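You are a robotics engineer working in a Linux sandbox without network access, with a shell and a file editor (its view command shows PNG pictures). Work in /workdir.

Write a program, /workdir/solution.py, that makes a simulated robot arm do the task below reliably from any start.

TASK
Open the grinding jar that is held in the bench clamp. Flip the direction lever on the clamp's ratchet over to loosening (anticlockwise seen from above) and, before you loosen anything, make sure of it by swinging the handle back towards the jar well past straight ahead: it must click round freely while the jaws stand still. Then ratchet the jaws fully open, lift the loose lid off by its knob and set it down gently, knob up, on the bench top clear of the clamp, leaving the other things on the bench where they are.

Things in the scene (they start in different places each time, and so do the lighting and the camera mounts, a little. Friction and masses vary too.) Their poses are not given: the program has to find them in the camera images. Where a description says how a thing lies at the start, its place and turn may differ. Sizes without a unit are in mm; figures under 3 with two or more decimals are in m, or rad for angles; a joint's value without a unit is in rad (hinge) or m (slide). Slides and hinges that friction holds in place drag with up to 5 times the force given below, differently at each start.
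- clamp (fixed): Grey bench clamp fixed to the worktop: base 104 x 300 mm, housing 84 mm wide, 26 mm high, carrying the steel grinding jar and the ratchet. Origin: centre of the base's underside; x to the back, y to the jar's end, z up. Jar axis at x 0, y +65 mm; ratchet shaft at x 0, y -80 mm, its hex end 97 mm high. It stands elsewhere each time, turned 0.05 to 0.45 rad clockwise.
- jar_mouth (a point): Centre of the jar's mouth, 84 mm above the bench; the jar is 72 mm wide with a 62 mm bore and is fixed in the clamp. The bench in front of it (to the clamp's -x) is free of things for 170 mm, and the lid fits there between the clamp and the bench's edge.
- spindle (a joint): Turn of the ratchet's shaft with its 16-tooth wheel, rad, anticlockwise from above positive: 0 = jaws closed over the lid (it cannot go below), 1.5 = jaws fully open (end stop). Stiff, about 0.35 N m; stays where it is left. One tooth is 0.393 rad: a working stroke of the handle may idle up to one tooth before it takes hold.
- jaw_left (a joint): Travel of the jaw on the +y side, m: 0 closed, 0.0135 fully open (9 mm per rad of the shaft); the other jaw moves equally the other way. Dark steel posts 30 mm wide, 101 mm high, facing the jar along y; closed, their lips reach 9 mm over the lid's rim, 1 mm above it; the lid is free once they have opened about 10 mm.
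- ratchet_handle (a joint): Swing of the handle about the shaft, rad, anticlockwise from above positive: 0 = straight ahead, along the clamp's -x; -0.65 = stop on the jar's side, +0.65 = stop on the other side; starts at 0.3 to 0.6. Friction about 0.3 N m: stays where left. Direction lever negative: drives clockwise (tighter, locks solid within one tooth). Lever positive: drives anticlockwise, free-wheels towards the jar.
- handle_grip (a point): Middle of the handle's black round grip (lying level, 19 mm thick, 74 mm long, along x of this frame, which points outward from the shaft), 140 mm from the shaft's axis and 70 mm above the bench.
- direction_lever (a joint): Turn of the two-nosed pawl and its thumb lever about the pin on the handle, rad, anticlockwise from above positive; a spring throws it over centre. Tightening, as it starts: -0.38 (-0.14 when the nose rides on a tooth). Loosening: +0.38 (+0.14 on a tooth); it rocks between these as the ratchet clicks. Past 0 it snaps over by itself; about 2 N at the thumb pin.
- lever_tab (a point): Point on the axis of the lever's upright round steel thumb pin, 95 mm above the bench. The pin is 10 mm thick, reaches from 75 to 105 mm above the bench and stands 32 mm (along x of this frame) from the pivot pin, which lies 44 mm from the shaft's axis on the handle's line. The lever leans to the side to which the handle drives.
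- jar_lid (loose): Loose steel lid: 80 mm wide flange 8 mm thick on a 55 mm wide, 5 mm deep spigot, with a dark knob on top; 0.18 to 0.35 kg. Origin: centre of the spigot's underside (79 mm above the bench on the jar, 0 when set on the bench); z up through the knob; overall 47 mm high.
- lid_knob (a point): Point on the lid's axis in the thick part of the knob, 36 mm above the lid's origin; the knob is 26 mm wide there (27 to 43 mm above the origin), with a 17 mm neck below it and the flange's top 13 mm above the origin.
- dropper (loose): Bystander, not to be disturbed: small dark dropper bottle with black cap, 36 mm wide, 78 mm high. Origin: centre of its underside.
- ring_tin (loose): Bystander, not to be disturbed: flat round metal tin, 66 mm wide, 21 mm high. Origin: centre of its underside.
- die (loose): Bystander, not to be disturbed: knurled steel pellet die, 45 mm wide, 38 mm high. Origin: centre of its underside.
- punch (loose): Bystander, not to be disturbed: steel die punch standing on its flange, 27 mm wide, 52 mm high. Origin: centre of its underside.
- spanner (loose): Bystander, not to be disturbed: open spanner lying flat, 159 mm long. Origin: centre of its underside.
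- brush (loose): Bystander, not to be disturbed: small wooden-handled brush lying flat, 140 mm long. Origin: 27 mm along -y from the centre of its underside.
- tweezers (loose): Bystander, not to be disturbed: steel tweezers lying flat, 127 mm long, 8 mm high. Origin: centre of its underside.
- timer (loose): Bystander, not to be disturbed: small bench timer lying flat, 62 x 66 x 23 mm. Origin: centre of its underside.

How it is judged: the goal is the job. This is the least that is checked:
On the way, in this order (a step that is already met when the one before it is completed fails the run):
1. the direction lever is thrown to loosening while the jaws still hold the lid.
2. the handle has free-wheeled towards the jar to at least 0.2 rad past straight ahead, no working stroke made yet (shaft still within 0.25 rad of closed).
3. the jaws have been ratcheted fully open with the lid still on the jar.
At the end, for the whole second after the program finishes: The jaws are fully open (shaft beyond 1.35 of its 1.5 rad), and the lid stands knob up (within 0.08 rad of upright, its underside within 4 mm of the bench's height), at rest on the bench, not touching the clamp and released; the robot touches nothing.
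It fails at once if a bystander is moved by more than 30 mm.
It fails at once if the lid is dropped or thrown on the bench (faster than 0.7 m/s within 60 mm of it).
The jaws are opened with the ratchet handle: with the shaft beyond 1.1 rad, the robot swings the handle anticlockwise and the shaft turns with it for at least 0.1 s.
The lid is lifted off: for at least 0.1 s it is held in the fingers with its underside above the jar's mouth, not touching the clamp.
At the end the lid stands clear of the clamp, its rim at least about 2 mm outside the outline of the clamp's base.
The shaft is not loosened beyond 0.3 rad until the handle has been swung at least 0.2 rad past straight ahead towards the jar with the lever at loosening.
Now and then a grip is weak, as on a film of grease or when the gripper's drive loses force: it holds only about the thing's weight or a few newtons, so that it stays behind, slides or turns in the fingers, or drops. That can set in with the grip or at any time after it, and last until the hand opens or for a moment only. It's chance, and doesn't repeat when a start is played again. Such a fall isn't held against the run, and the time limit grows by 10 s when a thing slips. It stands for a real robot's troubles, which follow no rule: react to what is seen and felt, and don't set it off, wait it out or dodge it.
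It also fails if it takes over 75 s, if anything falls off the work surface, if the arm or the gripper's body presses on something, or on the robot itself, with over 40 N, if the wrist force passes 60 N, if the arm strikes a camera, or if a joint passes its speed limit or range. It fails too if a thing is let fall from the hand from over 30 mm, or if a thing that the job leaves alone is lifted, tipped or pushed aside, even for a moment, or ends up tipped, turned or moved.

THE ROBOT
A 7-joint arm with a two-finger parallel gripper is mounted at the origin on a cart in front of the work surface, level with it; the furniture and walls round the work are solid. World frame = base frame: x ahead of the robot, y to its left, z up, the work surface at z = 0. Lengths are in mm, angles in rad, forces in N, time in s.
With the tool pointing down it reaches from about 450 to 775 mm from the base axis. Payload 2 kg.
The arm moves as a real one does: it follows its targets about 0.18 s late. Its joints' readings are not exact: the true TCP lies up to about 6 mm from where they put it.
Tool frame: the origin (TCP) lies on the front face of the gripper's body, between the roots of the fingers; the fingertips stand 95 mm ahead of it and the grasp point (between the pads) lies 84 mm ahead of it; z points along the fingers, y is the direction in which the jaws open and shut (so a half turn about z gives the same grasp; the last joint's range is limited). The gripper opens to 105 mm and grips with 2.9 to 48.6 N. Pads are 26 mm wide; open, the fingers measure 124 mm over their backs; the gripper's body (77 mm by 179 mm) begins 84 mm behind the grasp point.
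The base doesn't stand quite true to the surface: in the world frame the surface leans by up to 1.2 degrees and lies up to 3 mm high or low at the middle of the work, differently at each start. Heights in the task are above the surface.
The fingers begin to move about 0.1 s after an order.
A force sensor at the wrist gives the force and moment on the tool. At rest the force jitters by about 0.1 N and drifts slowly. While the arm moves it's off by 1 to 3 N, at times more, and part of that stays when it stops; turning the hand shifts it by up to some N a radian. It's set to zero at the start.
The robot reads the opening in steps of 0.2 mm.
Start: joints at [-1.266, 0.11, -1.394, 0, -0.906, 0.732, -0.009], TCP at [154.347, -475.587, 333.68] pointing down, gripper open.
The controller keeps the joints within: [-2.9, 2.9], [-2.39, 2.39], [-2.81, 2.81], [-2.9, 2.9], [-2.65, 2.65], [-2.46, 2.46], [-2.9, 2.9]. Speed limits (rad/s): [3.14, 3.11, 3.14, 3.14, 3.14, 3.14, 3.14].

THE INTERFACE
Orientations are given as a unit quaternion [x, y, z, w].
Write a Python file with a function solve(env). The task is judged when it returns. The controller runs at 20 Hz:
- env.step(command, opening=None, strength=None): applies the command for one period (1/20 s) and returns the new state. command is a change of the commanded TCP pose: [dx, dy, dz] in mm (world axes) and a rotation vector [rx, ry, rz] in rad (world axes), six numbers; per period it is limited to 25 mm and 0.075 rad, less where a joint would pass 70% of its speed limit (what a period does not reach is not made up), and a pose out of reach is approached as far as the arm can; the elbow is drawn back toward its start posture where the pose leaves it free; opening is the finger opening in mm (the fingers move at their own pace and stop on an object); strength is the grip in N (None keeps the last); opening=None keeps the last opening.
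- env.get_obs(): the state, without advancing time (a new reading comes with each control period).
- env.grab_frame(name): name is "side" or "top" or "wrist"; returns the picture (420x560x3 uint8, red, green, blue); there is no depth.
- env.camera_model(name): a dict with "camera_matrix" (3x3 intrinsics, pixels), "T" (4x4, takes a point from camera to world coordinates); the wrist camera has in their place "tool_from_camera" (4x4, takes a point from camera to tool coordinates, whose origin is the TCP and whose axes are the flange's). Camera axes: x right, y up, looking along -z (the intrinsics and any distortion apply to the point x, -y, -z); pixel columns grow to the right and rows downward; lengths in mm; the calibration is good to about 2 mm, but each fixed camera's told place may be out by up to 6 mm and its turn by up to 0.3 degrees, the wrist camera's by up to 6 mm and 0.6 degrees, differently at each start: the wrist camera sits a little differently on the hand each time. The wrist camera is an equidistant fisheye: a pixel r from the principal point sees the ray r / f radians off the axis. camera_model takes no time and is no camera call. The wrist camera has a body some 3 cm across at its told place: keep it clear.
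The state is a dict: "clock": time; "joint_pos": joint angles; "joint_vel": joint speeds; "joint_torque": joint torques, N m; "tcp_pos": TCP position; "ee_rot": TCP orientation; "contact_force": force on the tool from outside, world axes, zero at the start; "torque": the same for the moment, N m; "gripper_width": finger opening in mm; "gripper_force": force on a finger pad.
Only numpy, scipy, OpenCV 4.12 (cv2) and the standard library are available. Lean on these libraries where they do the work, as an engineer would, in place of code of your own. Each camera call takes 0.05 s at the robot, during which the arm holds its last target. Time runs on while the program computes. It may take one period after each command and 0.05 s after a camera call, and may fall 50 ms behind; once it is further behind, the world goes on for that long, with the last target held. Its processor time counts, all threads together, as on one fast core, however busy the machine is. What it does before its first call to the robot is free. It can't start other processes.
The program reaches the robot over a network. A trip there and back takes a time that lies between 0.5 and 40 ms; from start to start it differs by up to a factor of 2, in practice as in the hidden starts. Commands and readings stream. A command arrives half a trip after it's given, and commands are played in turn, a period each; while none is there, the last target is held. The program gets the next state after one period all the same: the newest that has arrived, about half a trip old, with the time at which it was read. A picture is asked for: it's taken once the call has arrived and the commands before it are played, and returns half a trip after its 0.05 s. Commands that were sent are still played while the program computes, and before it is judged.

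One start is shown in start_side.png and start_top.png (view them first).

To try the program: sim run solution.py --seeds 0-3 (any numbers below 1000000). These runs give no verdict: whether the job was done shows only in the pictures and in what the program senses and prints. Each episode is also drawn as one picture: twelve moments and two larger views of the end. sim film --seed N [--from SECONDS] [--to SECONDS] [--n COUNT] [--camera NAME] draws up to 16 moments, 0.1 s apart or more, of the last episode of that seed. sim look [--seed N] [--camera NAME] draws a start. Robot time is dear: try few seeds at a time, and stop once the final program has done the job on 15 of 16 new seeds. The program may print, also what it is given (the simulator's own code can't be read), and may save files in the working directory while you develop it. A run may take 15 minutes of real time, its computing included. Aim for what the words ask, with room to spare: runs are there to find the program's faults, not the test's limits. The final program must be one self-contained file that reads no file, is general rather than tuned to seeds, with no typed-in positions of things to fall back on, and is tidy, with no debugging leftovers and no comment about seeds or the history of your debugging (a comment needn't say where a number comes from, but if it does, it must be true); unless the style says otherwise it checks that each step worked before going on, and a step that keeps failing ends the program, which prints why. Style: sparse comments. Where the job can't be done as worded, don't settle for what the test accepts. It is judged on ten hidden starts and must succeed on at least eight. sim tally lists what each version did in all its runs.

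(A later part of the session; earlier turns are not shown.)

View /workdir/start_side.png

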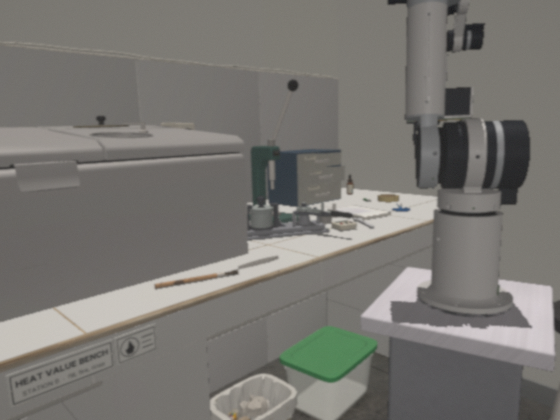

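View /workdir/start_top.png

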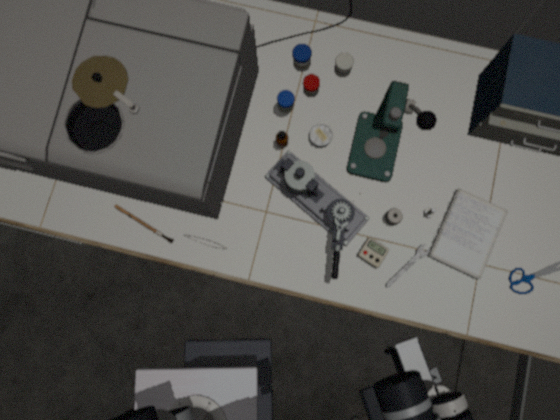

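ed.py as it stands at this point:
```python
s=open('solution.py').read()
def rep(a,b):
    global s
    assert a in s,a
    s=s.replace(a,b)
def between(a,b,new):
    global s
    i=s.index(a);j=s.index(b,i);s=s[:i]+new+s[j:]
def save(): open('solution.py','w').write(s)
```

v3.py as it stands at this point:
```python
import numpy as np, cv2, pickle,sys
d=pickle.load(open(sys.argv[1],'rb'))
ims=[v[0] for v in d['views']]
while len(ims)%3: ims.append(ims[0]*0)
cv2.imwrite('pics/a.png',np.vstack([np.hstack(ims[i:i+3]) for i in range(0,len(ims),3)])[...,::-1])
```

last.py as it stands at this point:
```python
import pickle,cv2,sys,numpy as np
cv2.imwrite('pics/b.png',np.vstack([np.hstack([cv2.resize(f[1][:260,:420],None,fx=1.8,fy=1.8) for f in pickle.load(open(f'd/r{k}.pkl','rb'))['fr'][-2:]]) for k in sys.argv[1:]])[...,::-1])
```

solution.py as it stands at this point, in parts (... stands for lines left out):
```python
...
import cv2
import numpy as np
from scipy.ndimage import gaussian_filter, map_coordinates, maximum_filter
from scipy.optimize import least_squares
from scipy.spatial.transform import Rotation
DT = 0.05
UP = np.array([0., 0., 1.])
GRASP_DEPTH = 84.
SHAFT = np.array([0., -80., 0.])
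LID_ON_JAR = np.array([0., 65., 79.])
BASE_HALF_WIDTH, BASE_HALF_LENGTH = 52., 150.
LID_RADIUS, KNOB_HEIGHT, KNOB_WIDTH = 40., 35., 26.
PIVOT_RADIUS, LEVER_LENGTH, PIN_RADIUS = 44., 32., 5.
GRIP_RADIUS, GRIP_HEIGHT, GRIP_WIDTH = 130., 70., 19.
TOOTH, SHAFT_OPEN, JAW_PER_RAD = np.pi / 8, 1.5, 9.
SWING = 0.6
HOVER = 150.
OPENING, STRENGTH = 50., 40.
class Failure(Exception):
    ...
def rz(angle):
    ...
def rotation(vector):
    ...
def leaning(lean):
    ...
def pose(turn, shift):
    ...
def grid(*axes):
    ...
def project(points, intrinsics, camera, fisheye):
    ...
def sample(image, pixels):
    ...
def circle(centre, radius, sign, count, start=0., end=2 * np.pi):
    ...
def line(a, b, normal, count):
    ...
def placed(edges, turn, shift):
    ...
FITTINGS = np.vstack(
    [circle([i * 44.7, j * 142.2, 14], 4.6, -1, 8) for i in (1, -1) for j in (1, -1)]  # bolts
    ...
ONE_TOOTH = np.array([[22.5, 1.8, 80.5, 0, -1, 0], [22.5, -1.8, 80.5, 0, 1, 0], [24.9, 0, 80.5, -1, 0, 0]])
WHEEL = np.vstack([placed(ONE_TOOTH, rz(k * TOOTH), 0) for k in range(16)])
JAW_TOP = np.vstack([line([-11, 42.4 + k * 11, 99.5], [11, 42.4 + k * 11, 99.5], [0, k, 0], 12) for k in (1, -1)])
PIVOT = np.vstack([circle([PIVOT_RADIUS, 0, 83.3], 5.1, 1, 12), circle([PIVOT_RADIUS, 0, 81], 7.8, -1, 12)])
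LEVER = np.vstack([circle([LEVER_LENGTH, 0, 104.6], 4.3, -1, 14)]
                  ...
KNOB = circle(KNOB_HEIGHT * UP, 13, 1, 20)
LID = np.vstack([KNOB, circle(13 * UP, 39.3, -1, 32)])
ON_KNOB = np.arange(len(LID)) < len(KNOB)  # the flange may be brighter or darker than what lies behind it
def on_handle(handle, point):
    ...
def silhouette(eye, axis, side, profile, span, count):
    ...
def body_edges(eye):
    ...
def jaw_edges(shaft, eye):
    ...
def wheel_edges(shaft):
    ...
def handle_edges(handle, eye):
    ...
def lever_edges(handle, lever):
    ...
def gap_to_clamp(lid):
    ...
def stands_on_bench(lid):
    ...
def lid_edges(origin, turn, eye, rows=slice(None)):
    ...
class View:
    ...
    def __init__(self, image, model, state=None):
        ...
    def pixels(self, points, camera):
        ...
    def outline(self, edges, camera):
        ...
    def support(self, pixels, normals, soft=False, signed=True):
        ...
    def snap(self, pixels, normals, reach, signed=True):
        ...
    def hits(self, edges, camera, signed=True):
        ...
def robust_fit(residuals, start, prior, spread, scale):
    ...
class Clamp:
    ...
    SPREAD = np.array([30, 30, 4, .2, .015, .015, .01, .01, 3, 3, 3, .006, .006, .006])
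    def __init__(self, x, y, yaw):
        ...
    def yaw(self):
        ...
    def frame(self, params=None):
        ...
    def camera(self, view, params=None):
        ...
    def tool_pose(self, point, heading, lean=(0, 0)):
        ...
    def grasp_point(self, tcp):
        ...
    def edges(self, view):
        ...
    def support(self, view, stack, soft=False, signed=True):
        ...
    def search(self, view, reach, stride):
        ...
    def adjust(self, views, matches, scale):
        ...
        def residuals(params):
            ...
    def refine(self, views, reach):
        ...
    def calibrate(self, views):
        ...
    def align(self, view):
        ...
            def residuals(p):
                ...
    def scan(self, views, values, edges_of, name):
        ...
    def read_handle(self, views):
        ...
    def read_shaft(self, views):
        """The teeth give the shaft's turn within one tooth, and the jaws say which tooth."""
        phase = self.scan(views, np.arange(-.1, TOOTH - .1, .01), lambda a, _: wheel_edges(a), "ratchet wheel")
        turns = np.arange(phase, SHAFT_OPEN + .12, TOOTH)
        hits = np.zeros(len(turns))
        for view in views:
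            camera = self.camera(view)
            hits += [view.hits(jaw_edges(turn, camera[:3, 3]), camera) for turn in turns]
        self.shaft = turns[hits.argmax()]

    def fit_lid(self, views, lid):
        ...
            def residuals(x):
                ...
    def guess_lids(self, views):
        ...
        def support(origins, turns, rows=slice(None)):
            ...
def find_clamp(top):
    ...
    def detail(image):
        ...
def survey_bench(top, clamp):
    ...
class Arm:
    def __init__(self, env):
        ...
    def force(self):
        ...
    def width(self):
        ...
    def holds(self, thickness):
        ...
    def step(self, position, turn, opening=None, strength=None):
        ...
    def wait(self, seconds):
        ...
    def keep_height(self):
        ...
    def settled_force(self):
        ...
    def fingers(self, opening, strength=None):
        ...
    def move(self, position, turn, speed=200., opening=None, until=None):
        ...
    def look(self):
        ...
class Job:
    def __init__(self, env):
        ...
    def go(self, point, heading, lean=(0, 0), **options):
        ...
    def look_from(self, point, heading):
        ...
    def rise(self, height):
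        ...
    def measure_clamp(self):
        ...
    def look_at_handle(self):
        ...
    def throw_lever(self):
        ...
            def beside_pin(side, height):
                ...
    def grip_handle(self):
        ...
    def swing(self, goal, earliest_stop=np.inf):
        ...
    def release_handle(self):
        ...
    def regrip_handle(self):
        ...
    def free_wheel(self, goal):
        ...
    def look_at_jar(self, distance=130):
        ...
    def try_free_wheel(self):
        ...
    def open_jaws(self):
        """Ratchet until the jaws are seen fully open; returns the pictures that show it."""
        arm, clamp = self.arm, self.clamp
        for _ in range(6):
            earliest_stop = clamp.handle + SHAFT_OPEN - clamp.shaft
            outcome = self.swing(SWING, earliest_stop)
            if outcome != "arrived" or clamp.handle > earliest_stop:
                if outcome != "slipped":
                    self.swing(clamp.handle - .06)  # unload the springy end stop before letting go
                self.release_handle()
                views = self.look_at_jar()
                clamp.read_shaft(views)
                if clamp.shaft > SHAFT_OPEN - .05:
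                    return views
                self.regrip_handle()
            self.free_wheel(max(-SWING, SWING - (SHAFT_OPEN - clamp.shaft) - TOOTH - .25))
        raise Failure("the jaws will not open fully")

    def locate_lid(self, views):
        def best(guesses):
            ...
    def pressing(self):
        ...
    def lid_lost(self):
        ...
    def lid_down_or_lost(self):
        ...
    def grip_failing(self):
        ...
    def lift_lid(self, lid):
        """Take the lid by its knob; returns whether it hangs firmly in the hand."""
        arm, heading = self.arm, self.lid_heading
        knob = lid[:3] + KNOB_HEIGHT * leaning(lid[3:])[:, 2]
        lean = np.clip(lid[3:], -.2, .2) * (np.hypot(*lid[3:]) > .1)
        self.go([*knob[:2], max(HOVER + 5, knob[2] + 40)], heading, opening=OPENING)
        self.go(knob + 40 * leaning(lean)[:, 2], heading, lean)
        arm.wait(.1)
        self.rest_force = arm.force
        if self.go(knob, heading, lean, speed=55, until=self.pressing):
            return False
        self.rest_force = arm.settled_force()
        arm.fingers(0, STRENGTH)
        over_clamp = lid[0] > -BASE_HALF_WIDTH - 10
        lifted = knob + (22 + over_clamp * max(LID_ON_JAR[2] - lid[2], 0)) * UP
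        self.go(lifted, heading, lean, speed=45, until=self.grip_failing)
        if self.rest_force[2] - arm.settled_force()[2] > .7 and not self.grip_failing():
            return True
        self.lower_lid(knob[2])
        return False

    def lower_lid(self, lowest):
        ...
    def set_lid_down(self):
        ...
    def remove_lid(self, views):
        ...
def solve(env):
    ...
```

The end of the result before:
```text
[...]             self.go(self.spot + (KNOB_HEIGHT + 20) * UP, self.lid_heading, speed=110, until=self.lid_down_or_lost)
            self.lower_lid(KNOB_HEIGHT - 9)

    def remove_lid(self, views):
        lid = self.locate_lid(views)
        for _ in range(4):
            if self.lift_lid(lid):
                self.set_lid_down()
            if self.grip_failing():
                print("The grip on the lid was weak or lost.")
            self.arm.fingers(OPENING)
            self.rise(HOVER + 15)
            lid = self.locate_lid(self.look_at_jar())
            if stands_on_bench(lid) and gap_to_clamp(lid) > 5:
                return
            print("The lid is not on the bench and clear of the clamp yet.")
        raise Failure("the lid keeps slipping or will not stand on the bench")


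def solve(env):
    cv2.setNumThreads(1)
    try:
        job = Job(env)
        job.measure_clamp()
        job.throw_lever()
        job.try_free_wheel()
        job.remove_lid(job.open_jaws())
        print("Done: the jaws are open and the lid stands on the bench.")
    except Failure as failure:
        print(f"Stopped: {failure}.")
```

```bash
cd /workdir; python3 - <<'E'
from ed import *
rep("(22 + over_clamp","(28 + over_clamp")
rep('''pictures that show it."""
        arm, clamp = self.arm, self.clamp''','''pictures that show it."""
        clamp = self.clamp''')
rep("        self.shaft = turns[hits.argmax()]",'''        if hits.max() < .12 * len(views):
            raise Failure("cannot make out the jaws")
        self.shaft = turns[hits.argmax()]''')
save()
E
sim run solution.py --seeds 100-107 | grep -v -e drawn -e printed
```

```text
seed 100: ran (44.74 s, 0.86 s of it while the program computed)
  peaks (forces smoothed over 0.04 s; joint_speed as a share of its limit): {'wrist_N': 21.39, 'joint_speed': 0.47}
    Done: the jaws are open and the lid stands on the bench.
seed 101: ran (45.19 s, 0.87 s of it while the program computed)
  peaks (forces smoothed over 0.04 s; joint_speed as a share of its limit): {'wrist_N': 12.27, 'joint_speed': 0.47}
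    Done: the jaws are open and the lid stands on the bench.
seed 102: ran (44.53 s, 0.89 s of it while the program computed)
  peaks (forces smoothed over 0.04 s; joint_speed as a share of its limit): {'wrist_N': 16.45, 'joint_speed': 0.47}
    Done: the jaws are open and the lid stands on the bench.
seed 103: ran (45.09 s, 0.88 s of it while the program computed)
  peaks (forces smoothed over 0.04 s; joint_speed as a share of its limit): {'wrist_N': 15.02, 'joint_speed': 0.47}
    Done: the jaws are open and the lid stands on the bench.
seed 104: ran (44.75 s, 0.82 s of it while the program computed)
  peaks (forces smoothed over 0.04 s; joint_speed as a share of its limit): {'wrist_N': 18.03, 'joint_speed': 0.46}
    Done: the jaws are open and the lid stands on the bench.
seed 105: ran (45.43 s, 0.88 s of it while the program computed)
  peaks (forces smoothed over 0.04 s; joint_speed as a share of its limit): {'wrist_N': 15.41, 'joint_speed': 0.47}
    Done: the jaws are open and the lid stands on the bench.
seed 106: ran (44.62 s, 0.88 s of it while the program computed)
  peaks (forces smoothed over 0.04 s; joint_speed as a share of its limit): {'wrist_N': 12.75, 'joint_speed': 0.47}
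    Done: the jaws are open and the lid stands on the bench.
seed 107: ran (52.18 s, 0.89 s of it while the program computed)
  peaks (forces smoothed over 0.04 s; joint_speed as a share of its limit): {'wrist_N': 12.4, 'joint_speed': 0.5}
    The grip on the lid was weak or lost.
    The lid is not on the bench and clear of the clamp yet.
    Done: the jaws are open and the lid stands on the bench.
8 run
```

```bash
cd /workdir; sim run solution.py --seeds 108-115 | grep -v -e drawn -e printed
for s in $(seq 100 115); do cp $(sim look --seed $s --camera top | awk '{print $2}') pics/st_$s.png; done
python3 - <<'E'
import cv2,glob,numpy as np
W=[];T=[]
for s in range(100,116):
    im=cv2.imread(glob.glob(f'pics/film_*_{s}.png')[0]);w=cv2.resize(im[705:925,20:400],None,fx=1.25,fy=1.25);cv2.putText(w,str(s),(5,20),0,.7,(0,0,255),2);W.append(w)
    e=cv2.resize(im[675:,600:],(560,420));b=cv2.resize(cv2.imread(f'pics/st_{s}.png'),(560,420))
    T.append(np.hstack([b[90:330,70:520],e[90:330,70:520]]))
cv2.imwrite('pics/a.png',np.vstack([np.hstack(W[i:i+4]) for i in range(0,16,4)]))
cv2.imwrite('pics/b.png',np.vstack([np.hstack(T[i:i+2]) for i in range(0,16,2)]))
E
sim tally | tail -8
```

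View /workdir/pics/a.png

View /workdir/pics/b.png

```text
seed 108: ran (43.72 s, 0.72 s of it while the program computed)
  peaks (forces smoothed over 0.04 s; joint_speed as a share of its limit): {'wrist_N': 14.3, 'joint_speed': 0.46}
    Done: the jaws are open and the lid stands on the bench.
seed 109: ran (44.58 s, 0.88 s of it while the program computed)
  peaks (forces smoothed over 0.04 s; joint_speed as a share of its limit): {'wrist_N': 17.5, 'joint_speed': 0.48}
    Done: the jaws are open and the lid stands on the bench.
seed 110: ran (44.64 s, 0.83 s of it while the program computed)
  peaks (forces smoothed over 0.04 s; joint_speed as a share of its limit): {'wrist_N': 15.79, 'joint_speed': 0.46}
    Done: the jaws are open and the lid stands on the bench.
seed 111: ran (45.49 s, 0.88 s of it while the program computed)
  peaks (forces smoothed over 0.04 s; joint_speed as a share of its limit): {'wrist_N': 20.35, 'joint_speed': 0.48}
    Done: the jaws are open and the lid stands on the bench.
seed 112: ran (44.55 s, 0.94 s of it while the program computed)
  peaks (forces smoothed over 0.04 s; joint_speed as a share of its limit): {'wrist_N': 12.13, 'joint_speed': 0.48}
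    Done: the jaws are open and the lid stands on the bench.
seed 113: ran (45.31 s, 0.9 s of it while the program computed)
  peaks (forces smoothed over 0.04 s; joint_speed as a share of its limit): {'wrist_N': 18.32, 'joint_speed': 0.48}
    Done: the jaws are open and the lid stands on the bench.
seed 114: ran (44.25 s, 0.78 s of it while the program computed)
  peaks (forces smoothed over 0.04 s; joint_speed as a share of its limit): {'wrist_N': 13.83, 'joint_speed': 0.47}
    Done: the jaws are open and the lid stands on the bench.
seed 115: ran (45.67 s, 0.85 s of it while the program computed)
  peaks (forces smoothed over 0.04 s; joint_speed as a share of its limit): {'wrist_N': 13.94, 'joint_speed': 0.48}
    Done: the jaws are open and the lid stands on the bench.
8 run
version 9, f.py: 1 runs, on seeds 25; peak wrist force 18 N, highest fall 0 mm, largest shift of a thing to be left alone 0 mm
version 10, f.py: 1 runs, on seeds 3; peak wrist force 17 N, highest fall 0 mm, largest shift of a thing to be left alone 0 mm
version 11, f.py: 1 runs, on seeds 23; peak wrist force 15 N, highest fall 34 mm, largest shift of a thing to be left alone 0 mm
version 12, f.py: 1 runs, on seeds 25; peak wrist force 29 N, highest fall 31 mm, largest shift of a thing to be left alone 0 mm
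version 13, f.py: 1 runs, on seeds 3; peak wrist force 16 N, highest fall 80 mm, largest shift of a thing to be left alone 0 mm
version 14, f.py: 1 runs, on seeds 14; peak wrist force 14 N, highest fall 6 mm, largest shift of a thing to be left alone 0 mm
version 15, f.py: 1 runs, on seeds 3; peak wrist force 16 N, highest fall 80 mm, largest shift of a thing to be left alone 0 mm
version 16, solution.py as it stands: 16 runs, on seeds 100-115; peak wrist force 21 N, highest fall 0 mm, largest shift of a thing to be left alone 0 mm
```

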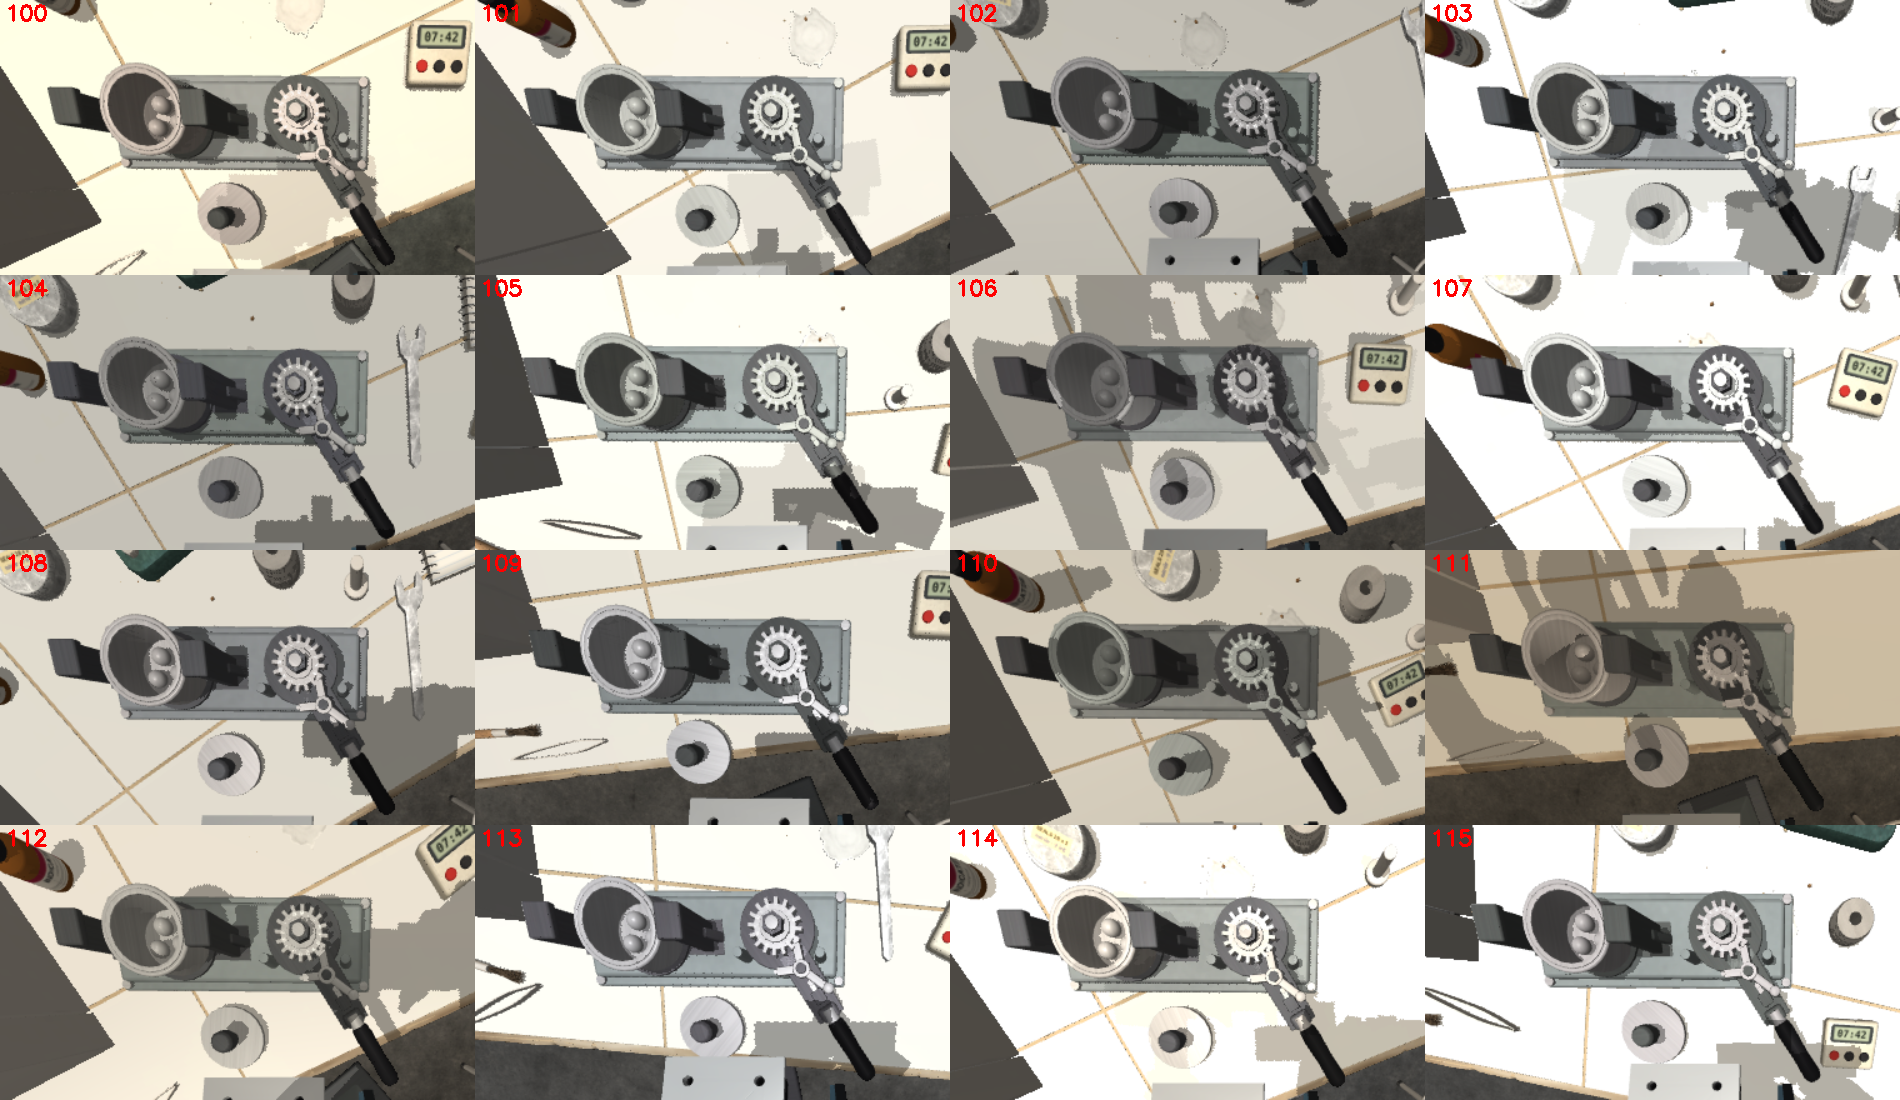

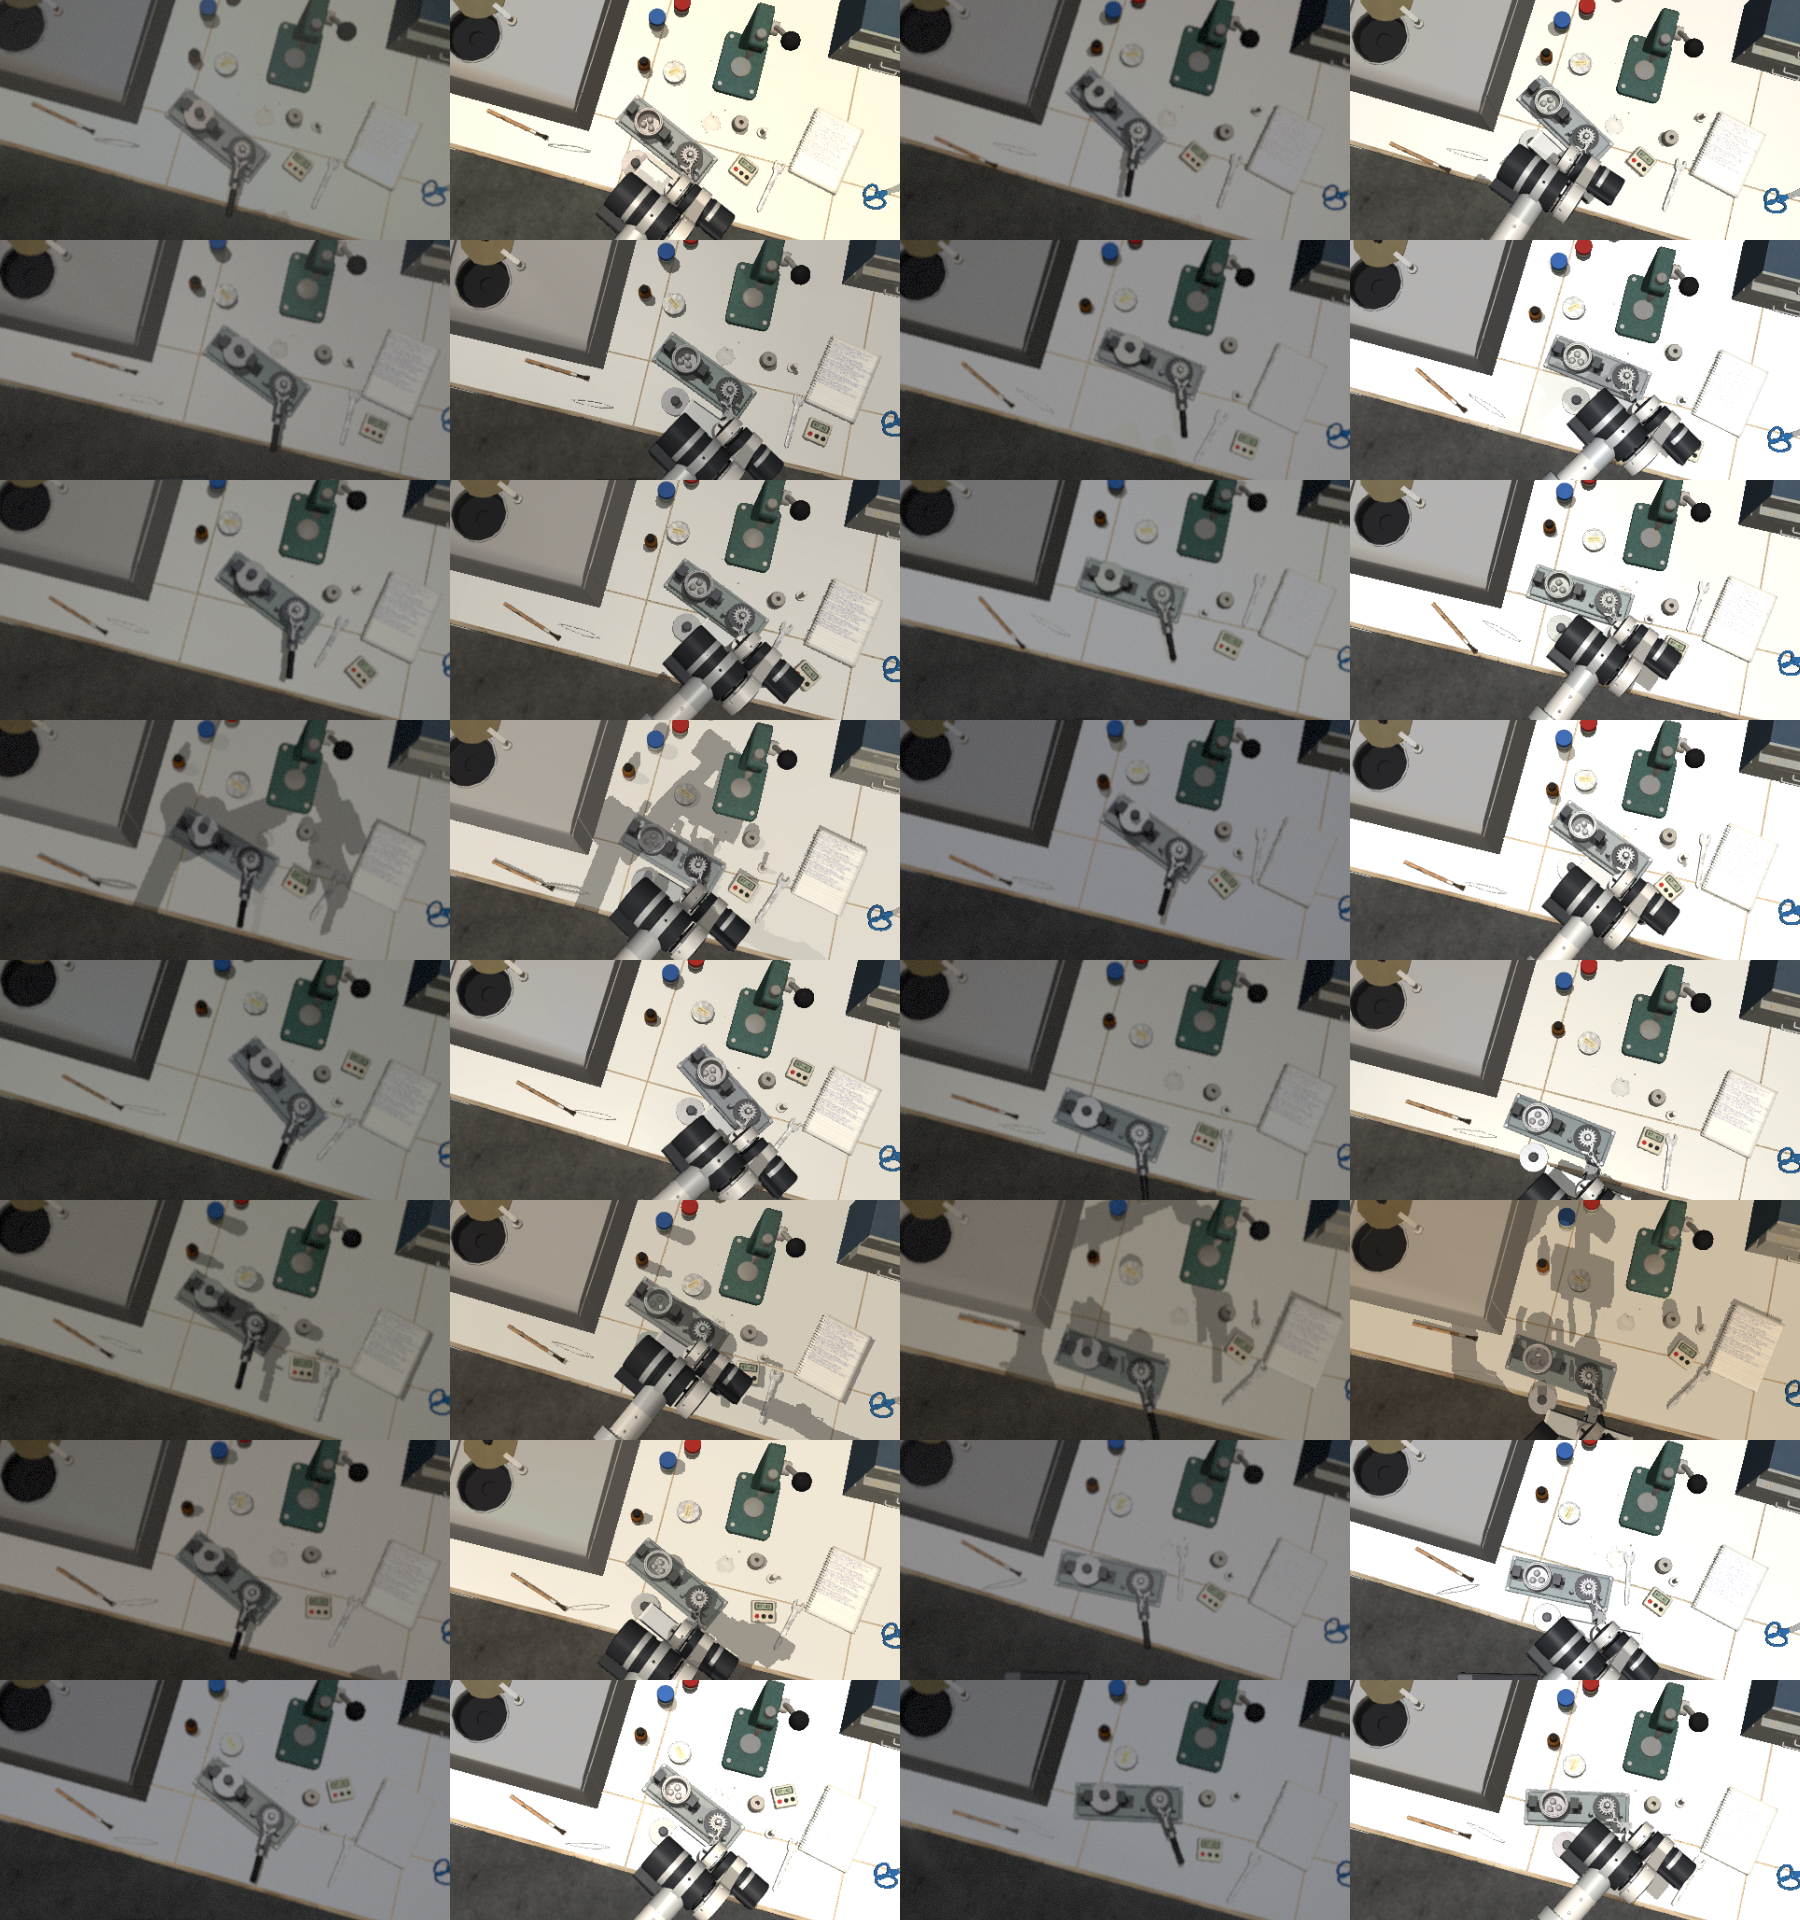

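```bash
cd /workdir; mkdir -p dev && for f in *.py ids; do [ $f != solution.py ] && mv $f dev/; done; mv d dev/; rm -rf __pycache__; ls; sim tally | tail -1
```

```text
dev
pics
solution.py
start_side.png
start_top.png
version 16, solution.py as it stands: 16 runs, on seeds 100-115; peak wrist force 21 N, highest fall 0 mm, largest shift of a thing to be left alone 0 mm
```

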